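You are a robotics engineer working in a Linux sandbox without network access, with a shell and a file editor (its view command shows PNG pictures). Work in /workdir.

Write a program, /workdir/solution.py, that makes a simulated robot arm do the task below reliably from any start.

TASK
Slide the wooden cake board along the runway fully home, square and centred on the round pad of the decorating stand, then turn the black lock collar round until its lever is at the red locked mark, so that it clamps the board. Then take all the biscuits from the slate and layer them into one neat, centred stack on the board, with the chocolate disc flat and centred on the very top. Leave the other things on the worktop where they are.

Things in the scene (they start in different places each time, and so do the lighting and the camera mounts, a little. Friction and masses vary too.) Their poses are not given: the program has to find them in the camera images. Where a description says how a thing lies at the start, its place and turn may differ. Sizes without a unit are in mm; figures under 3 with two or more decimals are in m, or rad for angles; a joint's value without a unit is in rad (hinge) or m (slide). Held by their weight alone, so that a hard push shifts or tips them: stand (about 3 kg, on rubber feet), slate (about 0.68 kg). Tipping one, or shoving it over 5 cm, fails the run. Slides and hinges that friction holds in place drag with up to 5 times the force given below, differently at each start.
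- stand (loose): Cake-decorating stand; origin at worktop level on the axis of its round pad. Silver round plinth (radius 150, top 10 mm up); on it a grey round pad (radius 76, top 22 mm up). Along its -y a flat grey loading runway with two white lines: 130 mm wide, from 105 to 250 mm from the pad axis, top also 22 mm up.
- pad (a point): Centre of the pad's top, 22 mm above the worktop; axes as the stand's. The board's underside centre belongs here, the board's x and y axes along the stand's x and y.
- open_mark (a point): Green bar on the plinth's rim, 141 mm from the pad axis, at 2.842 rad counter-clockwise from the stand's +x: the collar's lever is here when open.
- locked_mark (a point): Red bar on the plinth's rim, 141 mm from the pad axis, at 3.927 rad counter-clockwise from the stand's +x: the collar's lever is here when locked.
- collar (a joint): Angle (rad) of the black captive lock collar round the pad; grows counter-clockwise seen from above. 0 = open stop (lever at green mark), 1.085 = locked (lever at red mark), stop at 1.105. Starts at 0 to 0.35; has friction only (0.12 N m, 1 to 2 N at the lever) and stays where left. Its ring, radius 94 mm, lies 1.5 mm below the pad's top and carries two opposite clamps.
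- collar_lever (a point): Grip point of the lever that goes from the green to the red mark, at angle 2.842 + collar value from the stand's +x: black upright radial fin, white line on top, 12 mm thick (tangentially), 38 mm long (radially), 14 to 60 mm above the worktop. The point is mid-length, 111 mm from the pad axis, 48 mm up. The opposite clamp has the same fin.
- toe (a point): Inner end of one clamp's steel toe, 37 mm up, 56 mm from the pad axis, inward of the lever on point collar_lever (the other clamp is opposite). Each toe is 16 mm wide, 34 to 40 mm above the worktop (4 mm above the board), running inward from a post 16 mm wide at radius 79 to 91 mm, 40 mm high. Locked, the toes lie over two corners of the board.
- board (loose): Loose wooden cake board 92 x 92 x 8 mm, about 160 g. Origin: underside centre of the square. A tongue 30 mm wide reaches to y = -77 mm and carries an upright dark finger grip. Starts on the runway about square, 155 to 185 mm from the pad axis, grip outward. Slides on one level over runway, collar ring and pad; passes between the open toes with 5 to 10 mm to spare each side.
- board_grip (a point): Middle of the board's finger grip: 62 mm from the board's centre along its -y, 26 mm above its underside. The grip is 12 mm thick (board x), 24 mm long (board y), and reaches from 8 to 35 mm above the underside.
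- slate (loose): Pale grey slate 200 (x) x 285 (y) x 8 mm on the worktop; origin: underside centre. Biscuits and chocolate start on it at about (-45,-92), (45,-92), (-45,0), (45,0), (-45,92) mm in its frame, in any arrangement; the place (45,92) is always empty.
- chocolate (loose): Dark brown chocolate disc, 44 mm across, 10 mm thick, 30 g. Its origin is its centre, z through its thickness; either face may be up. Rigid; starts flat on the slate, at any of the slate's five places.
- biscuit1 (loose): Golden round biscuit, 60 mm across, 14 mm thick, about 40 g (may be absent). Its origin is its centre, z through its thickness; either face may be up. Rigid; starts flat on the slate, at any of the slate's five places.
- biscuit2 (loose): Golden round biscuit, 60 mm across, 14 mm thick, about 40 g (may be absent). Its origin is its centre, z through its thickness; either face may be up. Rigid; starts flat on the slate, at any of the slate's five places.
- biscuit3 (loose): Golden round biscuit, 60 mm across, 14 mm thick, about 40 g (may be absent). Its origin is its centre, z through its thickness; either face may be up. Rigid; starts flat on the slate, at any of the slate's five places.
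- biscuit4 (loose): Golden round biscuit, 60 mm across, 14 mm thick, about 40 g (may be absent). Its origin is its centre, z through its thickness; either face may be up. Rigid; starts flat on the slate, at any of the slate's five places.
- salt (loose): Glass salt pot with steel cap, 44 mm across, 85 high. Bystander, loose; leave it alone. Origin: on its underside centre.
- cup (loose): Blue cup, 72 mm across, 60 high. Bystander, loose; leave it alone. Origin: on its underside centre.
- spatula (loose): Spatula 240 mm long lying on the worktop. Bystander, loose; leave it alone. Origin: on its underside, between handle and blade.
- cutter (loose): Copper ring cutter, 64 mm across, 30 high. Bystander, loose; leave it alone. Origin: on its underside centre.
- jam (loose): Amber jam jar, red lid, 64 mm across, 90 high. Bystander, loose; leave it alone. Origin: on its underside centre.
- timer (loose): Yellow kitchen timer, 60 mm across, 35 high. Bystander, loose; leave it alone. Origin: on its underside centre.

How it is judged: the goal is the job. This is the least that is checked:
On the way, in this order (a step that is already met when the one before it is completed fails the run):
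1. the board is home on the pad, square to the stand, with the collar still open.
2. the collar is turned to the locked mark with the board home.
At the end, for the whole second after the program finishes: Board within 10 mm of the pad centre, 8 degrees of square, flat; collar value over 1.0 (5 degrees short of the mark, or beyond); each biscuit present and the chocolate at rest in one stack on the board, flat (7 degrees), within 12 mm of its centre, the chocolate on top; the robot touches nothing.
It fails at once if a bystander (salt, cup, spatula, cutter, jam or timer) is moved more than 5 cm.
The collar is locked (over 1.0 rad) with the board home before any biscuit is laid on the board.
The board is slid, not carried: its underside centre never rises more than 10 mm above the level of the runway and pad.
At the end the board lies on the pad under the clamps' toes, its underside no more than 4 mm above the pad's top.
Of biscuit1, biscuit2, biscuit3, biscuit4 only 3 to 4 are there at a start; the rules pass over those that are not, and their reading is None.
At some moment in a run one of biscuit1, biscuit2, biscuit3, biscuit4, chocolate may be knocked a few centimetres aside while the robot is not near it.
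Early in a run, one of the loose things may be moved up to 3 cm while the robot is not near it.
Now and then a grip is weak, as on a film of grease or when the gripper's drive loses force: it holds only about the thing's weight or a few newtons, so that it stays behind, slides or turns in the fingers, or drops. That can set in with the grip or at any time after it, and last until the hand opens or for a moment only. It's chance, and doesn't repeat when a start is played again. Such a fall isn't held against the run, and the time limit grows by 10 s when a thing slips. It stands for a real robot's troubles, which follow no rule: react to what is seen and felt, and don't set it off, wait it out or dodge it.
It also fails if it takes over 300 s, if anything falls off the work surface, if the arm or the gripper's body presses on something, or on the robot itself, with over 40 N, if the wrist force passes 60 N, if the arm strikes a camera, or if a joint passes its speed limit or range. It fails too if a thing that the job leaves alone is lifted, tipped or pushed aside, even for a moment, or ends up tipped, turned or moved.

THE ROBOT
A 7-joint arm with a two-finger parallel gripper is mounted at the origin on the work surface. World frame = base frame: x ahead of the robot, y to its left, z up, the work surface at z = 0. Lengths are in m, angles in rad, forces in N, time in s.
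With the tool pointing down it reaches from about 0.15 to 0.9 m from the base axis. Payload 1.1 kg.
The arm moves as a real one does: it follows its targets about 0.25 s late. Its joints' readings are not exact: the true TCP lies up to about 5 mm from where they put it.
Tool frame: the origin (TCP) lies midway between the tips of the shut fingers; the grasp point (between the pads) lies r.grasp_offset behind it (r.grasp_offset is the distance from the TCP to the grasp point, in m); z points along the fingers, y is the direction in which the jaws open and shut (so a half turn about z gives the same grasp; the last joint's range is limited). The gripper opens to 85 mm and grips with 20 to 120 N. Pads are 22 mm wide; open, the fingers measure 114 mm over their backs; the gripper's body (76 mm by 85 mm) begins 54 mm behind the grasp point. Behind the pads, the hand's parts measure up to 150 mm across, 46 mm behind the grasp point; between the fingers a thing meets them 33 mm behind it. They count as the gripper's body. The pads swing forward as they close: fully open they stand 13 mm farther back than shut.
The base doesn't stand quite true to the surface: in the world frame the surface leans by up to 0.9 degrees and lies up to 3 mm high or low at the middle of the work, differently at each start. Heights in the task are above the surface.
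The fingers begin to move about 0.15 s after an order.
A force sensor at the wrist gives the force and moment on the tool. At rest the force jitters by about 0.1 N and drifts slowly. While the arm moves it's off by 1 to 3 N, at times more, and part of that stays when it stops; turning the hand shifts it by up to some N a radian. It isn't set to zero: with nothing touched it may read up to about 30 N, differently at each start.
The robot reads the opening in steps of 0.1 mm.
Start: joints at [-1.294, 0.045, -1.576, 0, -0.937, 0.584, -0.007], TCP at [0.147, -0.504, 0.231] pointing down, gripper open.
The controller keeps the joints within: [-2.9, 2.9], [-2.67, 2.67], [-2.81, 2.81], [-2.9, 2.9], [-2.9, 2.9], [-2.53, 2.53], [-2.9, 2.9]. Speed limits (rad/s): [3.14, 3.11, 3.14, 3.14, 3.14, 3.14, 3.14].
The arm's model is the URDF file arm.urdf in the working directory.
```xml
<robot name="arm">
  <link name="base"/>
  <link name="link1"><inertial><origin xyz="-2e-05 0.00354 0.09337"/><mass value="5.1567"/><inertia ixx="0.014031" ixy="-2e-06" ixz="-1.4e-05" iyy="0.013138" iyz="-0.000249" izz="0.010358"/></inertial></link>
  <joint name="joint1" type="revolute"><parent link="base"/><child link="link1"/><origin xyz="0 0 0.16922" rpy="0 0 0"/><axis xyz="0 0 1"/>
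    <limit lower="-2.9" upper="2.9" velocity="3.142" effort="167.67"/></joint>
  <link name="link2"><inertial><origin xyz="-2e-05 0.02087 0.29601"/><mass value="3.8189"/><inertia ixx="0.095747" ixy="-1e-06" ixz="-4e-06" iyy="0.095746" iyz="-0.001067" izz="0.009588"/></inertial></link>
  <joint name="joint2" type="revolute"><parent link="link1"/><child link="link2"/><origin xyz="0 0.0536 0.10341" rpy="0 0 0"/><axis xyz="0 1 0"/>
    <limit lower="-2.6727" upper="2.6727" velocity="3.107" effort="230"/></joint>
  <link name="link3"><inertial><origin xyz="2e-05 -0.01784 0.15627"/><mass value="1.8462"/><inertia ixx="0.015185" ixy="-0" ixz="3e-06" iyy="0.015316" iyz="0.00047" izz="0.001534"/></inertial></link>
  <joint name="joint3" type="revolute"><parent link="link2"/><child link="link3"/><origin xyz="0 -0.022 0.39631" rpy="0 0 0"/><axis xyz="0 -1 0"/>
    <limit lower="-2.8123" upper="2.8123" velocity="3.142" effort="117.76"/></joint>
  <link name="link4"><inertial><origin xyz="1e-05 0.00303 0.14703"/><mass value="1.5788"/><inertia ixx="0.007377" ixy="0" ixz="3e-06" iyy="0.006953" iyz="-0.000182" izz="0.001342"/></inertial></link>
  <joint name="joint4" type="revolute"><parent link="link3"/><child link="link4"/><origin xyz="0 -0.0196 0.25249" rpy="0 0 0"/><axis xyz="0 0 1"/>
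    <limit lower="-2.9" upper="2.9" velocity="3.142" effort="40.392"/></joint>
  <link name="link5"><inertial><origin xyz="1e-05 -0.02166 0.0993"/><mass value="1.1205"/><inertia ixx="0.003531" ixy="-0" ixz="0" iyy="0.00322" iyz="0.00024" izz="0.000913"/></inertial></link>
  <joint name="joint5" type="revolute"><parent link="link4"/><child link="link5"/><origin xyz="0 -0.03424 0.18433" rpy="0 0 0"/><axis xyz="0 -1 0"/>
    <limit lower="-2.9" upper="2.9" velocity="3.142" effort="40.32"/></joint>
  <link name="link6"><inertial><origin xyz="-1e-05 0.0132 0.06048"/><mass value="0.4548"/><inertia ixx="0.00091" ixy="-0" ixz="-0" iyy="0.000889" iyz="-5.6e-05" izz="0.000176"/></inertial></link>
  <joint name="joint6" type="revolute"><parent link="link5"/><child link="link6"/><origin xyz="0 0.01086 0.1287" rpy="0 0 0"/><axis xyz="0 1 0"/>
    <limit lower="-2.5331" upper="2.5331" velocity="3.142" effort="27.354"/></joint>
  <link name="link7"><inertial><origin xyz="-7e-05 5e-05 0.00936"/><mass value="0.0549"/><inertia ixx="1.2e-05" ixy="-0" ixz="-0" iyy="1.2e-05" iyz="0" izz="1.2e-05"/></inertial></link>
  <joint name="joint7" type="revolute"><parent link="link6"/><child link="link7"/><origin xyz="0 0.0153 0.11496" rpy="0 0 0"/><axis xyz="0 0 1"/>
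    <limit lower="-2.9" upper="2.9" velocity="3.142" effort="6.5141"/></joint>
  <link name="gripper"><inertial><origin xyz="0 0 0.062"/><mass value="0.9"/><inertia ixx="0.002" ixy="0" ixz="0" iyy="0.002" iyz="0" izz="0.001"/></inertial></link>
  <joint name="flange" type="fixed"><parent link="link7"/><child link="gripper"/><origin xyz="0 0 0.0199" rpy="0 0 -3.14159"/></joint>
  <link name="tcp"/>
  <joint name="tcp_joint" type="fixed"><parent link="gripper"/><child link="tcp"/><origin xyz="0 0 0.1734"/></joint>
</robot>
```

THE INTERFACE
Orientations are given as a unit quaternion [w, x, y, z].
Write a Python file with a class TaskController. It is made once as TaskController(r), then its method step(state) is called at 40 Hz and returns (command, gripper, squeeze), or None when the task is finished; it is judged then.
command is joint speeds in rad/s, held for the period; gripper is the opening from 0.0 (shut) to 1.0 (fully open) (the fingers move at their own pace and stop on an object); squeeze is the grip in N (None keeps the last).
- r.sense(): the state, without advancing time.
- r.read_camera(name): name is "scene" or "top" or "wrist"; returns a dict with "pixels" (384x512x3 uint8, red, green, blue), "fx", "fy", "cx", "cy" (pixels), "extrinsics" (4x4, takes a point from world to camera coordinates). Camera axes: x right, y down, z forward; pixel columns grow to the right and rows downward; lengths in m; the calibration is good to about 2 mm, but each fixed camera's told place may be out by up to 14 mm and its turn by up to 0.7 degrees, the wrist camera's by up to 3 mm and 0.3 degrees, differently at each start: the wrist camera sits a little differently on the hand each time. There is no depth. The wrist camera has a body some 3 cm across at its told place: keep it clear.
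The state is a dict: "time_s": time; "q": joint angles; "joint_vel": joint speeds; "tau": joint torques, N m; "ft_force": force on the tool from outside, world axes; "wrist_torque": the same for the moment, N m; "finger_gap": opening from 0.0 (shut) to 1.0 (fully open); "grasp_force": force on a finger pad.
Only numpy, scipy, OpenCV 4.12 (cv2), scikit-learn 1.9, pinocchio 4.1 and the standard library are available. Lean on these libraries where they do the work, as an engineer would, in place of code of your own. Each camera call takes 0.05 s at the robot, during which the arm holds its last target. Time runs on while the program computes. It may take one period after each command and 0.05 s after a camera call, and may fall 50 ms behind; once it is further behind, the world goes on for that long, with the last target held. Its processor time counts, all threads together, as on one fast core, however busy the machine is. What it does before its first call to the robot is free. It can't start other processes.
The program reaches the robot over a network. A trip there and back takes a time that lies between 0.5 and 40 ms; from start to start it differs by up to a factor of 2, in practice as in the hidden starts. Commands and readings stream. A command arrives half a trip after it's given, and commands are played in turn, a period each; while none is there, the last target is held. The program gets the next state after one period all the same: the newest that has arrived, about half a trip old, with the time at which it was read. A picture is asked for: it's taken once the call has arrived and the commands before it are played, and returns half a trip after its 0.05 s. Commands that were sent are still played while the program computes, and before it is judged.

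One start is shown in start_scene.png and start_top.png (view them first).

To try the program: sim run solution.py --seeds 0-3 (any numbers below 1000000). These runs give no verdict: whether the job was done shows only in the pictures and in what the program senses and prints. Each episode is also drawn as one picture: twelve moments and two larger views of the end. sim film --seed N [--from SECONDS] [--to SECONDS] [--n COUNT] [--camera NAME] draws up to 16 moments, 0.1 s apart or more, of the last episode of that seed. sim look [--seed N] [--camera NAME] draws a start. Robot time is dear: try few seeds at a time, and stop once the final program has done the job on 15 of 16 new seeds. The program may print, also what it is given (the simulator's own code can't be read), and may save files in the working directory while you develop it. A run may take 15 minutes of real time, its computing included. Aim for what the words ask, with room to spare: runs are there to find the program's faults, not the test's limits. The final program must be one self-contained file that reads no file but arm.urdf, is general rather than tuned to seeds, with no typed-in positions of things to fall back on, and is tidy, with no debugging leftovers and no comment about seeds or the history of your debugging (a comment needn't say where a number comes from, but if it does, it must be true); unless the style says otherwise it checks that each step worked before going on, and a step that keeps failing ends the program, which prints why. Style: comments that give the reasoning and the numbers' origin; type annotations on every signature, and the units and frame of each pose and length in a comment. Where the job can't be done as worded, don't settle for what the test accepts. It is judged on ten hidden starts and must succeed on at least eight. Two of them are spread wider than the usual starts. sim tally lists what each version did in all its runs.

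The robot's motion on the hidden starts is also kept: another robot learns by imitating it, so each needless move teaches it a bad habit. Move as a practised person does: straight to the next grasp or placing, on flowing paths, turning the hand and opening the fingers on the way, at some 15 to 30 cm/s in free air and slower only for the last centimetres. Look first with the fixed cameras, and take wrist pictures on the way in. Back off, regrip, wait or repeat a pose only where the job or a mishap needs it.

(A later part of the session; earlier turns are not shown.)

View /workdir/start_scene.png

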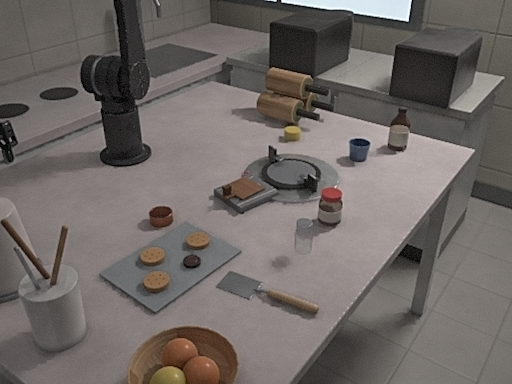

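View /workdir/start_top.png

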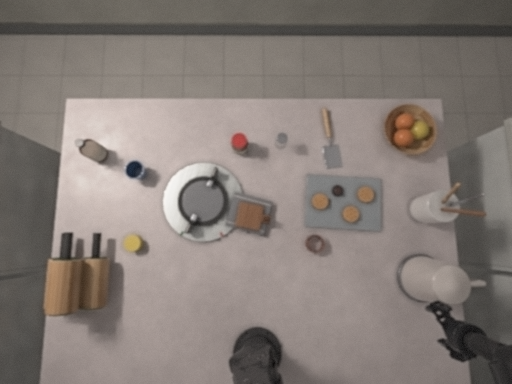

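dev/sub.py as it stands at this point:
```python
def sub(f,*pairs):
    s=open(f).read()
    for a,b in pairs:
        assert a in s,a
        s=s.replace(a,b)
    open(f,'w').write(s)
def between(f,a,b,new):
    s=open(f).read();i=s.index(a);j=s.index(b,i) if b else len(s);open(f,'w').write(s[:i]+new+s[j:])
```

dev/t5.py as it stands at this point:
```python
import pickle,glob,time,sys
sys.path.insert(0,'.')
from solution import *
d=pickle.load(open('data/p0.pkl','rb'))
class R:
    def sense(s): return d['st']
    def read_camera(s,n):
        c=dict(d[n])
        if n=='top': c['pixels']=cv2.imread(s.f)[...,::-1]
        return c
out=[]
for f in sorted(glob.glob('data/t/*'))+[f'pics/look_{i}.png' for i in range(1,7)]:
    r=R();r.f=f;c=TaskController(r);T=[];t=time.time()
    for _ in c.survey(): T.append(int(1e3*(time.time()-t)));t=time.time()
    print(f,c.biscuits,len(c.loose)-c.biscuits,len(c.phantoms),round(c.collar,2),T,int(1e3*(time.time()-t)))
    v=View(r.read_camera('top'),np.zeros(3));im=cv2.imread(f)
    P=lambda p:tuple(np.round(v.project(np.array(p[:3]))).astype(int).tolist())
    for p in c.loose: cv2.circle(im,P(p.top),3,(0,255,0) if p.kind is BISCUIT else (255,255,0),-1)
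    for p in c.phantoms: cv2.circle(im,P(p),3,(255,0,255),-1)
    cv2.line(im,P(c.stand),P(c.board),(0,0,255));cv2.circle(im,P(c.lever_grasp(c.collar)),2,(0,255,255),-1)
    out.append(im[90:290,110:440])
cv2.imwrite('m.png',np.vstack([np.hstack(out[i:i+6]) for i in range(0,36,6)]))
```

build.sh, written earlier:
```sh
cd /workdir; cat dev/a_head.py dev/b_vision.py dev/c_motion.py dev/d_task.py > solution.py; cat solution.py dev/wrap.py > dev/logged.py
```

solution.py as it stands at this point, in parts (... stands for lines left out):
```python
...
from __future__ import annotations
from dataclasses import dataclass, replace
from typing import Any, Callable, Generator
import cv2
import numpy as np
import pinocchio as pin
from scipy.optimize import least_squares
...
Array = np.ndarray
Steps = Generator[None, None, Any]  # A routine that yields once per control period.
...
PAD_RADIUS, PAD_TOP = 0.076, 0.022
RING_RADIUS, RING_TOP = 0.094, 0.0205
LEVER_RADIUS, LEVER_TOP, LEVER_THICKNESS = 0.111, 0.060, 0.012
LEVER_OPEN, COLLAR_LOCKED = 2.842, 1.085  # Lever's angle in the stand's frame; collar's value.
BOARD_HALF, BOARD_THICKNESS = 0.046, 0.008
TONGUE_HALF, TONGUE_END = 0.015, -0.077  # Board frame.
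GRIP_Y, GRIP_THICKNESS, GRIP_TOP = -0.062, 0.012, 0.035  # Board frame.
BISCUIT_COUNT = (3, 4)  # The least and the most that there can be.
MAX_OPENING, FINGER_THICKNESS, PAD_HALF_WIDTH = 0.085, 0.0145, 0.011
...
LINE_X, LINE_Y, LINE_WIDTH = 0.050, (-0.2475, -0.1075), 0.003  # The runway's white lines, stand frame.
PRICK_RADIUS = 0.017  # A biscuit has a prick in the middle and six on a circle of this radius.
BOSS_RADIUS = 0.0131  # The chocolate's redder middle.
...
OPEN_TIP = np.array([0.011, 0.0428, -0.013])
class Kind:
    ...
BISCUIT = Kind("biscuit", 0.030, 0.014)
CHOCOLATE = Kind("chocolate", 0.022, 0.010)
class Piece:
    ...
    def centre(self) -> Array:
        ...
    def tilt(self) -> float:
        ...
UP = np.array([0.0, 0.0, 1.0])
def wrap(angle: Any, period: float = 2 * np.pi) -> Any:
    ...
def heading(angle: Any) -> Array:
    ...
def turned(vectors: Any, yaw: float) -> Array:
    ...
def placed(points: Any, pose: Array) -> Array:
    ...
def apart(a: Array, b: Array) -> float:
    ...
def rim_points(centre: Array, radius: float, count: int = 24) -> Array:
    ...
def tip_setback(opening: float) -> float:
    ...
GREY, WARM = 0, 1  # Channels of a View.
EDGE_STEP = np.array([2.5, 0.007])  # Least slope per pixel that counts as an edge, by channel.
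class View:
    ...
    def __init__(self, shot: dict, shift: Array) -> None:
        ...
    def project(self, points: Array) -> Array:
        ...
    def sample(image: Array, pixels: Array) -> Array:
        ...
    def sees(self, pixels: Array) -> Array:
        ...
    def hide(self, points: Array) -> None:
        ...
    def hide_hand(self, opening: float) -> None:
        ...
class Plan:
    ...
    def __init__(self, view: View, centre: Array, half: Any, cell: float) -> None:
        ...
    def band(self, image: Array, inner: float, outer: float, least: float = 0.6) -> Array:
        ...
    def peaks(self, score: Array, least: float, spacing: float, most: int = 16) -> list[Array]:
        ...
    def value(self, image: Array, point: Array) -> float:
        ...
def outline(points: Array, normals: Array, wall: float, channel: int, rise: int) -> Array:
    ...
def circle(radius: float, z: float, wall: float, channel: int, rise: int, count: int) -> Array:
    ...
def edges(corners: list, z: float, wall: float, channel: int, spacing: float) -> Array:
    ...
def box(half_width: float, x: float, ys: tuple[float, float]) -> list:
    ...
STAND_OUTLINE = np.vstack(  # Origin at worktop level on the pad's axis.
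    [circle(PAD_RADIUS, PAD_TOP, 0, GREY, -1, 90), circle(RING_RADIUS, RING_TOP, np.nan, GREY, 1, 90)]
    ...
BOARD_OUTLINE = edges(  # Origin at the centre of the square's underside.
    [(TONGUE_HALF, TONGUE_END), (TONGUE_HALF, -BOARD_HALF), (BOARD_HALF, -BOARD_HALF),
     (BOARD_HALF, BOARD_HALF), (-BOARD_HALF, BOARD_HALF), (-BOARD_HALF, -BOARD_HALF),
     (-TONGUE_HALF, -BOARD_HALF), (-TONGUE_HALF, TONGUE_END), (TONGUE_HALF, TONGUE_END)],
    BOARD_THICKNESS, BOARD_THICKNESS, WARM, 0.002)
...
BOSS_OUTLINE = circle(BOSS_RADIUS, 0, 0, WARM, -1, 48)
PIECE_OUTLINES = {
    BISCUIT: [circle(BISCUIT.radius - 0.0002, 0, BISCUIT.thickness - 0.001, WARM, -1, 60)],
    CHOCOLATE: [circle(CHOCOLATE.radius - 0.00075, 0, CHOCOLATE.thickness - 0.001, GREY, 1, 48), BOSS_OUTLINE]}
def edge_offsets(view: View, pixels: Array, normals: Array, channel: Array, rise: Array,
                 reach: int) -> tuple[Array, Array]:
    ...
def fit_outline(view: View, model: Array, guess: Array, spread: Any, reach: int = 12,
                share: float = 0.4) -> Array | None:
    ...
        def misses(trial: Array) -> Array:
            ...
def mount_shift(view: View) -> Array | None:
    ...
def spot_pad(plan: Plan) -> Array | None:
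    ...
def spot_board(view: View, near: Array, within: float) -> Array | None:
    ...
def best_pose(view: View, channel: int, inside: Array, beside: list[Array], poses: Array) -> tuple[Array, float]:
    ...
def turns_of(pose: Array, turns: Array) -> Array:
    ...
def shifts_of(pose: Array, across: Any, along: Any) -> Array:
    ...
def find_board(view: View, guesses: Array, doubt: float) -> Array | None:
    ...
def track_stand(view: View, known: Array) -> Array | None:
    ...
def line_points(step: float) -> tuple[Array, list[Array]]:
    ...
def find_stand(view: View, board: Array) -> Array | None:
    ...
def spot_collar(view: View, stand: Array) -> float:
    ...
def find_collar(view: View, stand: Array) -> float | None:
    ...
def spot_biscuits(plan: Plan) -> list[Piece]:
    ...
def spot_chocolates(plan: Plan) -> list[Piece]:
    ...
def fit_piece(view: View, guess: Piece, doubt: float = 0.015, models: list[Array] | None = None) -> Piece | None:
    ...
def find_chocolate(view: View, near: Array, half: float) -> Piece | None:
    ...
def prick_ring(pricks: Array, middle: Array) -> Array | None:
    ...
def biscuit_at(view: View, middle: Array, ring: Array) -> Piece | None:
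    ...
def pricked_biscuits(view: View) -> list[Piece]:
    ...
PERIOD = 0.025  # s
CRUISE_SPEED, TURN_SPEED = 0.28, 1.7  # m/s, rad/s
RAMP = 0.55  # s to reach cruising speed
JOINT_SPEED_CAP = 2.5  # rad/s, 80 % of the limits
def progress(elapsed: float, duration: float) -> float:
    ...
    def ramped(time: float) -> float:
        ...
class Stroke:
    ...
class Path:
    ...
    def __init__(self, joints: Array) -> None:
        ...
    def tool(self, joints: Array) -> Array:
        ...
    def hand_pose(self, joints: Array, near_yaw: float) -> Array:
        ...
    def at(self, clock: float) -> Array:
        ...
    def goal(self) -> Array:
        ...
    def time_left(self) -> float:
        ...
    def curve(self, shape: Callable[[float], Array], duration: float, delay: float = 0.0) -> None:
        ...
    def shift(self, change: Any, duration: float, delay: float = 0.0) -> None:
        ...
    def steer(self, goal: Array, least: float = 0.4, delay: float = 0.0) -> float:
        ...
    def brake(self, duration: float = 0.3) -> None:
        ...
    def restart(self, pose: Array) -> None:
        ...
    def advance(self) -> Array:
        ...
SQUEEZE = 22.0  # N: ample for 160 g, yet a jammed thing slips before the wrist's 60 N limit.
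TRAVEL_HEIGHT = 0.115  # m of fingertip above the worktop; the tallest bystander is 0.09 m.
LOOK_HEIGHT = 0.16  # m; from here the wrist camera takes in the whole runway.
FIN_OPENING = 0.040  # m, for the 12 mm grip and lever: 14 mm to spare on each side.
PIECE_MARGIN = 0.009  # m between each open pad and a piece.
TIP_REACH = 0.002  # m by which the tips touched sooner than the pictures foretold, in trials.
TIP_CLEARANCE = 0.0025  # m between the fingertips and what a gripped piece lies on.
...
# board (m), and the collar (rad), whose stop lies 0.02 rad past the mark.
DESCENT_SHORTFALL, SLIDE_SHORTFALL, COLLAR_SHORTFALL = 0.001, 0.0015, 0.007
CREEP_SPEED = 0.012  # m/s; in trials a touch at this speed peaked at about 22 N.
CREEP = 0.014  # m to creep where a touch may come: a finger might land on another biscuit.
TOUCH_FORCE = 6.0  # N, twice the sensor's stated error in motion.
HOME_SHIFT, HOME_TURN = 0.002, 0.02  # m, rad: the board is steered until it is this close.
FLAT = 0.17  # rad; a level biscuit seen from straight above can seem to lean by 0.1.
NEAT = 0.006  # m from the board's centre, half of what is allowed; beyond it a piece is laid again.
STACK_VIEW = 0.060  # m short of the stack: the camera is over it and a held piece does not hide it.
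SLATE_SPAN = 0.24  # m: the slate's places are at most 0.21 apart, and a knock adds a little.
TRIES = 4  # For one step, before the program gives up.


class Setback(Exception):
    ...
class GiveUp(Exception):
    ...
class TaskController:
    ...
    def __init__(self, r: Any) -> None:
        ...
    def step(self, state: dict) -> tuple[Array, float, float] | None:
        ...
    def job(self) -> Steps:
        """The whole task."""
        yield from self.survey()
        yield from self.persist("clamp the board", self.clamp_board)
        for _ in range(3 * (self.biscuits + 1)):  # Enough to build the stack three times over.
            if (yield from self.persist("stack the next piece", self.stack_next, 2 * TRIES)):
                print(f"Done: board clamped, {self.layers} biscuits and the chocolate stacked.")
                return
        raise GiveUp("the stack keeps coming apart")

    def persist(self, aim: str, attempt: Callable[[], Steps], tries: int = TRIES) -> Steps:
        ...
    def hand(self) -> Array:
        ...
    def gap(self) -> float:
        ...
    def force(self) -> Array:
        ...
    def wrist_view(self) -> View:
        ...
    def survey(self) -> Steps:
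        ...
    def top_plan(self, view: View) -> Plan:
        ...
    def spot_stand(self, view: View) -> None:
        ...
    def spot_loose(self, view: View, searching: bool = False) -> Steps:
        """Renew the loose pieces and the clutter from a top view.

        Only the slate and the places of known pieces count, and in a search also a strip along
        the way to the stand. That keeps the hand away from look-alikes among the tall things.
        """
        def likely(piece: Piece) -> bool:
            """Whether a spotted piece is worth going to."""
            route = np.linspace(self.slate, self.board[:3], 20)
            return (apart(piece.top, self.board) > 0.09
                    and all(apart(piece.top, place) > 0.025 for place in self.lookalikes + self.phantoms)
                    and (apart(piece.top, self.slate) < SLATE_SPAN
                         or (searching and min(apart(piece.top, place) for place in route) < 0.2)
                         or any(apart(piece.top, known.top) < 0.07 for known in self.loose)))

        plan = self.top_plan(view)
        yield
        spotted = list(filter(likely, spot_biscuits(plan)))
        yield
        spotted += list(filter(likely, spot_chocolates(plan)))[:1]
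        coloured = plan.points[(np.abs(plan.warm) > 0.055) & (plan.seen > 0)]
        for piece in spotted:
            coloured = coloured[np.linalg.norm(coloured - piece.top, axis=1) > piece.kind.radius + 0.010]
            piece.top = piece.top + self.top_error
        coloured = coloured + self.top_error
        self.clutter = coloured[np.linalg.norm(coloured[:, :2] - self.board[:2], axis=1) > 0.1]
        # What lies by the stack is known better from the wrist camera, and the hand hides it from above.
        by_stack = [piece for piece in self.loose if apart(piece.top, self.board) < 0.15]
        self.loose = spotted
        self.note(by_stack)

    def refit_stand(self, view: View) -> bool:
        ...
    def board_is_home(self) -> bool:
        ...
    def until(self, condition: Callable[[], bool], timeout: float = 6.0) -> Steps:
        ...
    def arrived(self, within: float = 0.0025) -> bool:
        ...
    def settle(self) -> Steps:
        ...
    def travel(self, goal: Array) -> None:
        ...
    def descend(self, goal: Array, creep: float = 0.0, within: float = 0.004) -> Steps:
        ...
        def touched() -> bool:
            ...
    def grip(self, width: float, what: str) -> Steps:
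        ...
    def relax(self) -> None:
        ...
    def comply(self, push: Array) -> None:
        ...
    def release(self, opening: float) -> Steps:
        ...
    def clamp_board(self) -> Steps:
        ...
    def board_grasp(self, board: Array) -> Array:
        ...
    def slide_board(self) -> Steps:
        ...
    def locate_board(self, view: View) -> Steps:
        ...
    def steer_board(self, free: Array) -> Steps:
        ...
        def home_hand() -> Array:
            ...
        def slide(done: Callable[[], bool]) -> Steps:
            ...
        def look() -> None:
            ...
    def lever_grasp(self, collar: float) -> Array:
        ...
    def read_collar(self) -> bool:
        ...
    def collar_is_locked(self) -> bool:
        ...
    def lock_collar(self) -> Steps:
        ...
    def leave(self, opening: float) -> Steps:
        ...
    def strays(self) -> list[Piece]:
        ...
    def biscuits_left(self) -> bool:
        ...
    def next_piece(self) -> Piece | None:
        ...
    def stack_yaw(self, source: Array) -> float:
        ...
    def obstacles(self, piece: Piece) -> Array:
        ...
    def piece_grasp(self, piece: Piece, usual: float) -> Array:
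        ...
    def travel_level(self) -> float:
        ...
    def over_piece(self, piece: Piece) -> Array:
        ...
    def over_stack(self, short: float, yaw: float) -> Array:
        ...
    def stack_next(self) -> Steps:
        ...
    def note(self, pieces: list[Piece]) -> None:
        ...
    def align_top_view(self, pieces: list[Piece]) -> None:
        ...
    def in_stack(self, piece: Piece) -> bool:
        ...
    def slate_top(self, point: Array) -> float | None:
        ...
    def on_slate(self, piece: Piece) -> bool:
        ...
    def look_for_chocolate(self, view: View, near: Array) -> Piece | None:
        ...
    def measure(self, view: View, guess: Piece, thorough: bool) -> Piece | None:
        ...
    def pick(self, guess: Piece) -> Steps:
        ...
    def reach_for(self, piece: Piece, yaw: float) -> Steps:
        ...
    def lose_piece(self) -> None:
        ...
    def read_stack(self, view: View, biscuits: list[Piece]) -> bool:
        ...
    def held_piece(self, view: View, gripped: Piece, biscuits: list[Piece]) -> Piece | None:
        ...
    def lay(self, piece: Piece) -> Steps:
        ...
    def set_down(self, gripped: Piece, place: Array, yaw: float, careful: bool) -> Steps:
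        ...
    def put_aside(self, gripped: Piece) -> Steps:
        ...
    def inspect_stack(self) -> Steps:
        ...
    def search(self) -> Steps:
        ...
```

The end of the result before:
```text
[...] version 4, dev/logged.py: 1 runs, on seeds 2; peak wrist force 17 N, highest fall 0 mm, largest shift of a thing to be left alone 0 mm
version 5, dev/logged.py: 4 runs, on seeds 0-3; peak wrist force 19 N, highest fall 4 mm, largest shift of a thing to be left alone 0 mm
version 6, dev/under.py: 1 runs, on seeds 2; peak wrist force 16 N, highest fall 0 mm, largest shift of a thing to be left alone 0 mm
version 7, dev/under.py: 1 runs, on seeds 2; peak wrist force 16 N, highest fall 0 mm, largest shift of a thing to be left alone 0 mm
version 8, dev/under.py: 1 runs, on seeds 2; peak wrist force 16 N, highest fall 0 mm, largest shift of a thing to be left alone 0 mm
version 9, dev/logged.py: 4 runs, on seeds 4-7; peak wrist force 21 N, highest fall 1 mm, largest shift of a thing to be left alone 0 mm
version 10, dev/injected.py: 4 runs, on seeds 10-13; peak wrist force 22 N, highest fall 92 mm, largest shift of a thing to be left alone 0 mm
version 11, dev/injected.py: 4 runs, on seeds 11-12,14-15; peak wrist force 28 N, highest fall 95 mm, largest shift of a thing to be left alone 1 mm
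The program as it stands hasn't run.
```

```bash
cd /workdir && cat > /tmp/ed.py <<'E'
import sys; sys.path.insert(0,'dev')
from sub import *
sub('dev/d_task.py',
("NEAT = 0.006  # m from the board's centre, half of what is allowed; beyond it a piece is laid again.",
 "NEAT = 0.007  # m from the board's centre, 60 % of what is allowed; beyond it a piece is laid again."),
("""            if (yield from self.persist("stack the next piece", self.stack_next, 2 * TRIES)):""",
 """            # Clearing up one bad fall can take several tries: find it, unstack, pick it up again.
            if (yield from self.persist("stack the next piece", self.stack_next, 4 * TRIES)):"""),
("""        spotted += list(filter(likely, spot_chocolates(plan)))[:1]
""",
"""        # Shadows can pass for the chocolate, so once known it is only looked for within a knock's reach.
        chocolate = [piece for piece in self.loose if piece.kind is CHOCOLATE]
        spotted += [piece for piece in filter(likely, spot_chocolates(plan))
                    if all(apart(piece.top, known.top) < 0.13 for known in chocolate)][:1]
"""),
("""        self.loose = spotted
        self.note(by_stack)
""",
"""        self.loose = chocolate  # It stays as known unless it is spotted: the arm may hide it.
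        self.note(spotted)
        self.note(by_stack)
"""),
)
E
python3 /tmp/ed.py && sh dev/build.sh && python3 dev/t5.py | tail -5; awk 'length>120{print FILENAME": "FNR": "length}' solution.py; python3 - <<'E'
import ast,re
src=open('/workdir/solution.py').read(); t=ast.parse(src)
names=[n.id for n in ast.walk(t) if isinstance(n,ast.Name) and isinstance(n.ctx,ast.Load)]+[n.attr for n in ast.walk(t) if isinstance(n,ast.Attribute) and isinstance(n.ctx,ast.Load)]
for n in ast.walk(t):
    if isinstance(n,ast.FunctionDef):
        if n.returns is None or any(a.annotation is None and a.arg!='self' for a in n.args.args): print('annot',n.name)
        if n.name not in names and not n.name.startswith('__'): print('unused fn',n.name)
    if isinstance(n,ast.Name) and isinstance(n.ctx,ast.Store) and n.id not in names and n.id!='_': print('unused',n.id)
    if isinstance(n,ast.Attribute) and isinstance(n.ctx,ast.Store) and n.attr not in names: print('unused attr',n.attr)
    if isinstance(n,(ast.Import,ast.ImportFrom)):
        for a in n.names:
            if (a.asname or a.name) not in names: print('imp',a.name)
print(re.findall(r'.*(?:seed|debug|TODO|trial).*',src,re.I))
E
```

```text
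pics/look_2.png 3 1 0 0.1 [117, 20] 18
pics/look_3.png 4 1 0 0.24 [113, 20] 18
pics/look_4.png 3 1 0 0.34 [117, 17] 15
pics/look_5.png 4 1 0 0.24 [111, 17] 15
pics/look_6.png 4 1 0 0.26 [108, 17] 14
imp annotations
['        def misses(trial: Array) -> Array:', '            miss = np.sum((view.project(placed(points, trial)) - goals) * outward, 1)', '            return np.concatenate([miss, 0.5 * (trial - guess) / spread])', 'TIP_REACH = 0.002  # m by which the tips touched sooner than the pictures foretold, in trials.', '# By how much friction kept things short of their targets in trials: the lowered hand and the sliding', 'CREEP_SPEED = 0.012  # m/s; in trials a touch at this speed peaked at about 22 N.', '        Trials showed about 9 N/mm of stiffness and 0.3 s of lag, for which 0.25 mm/s per N is stable.']
```

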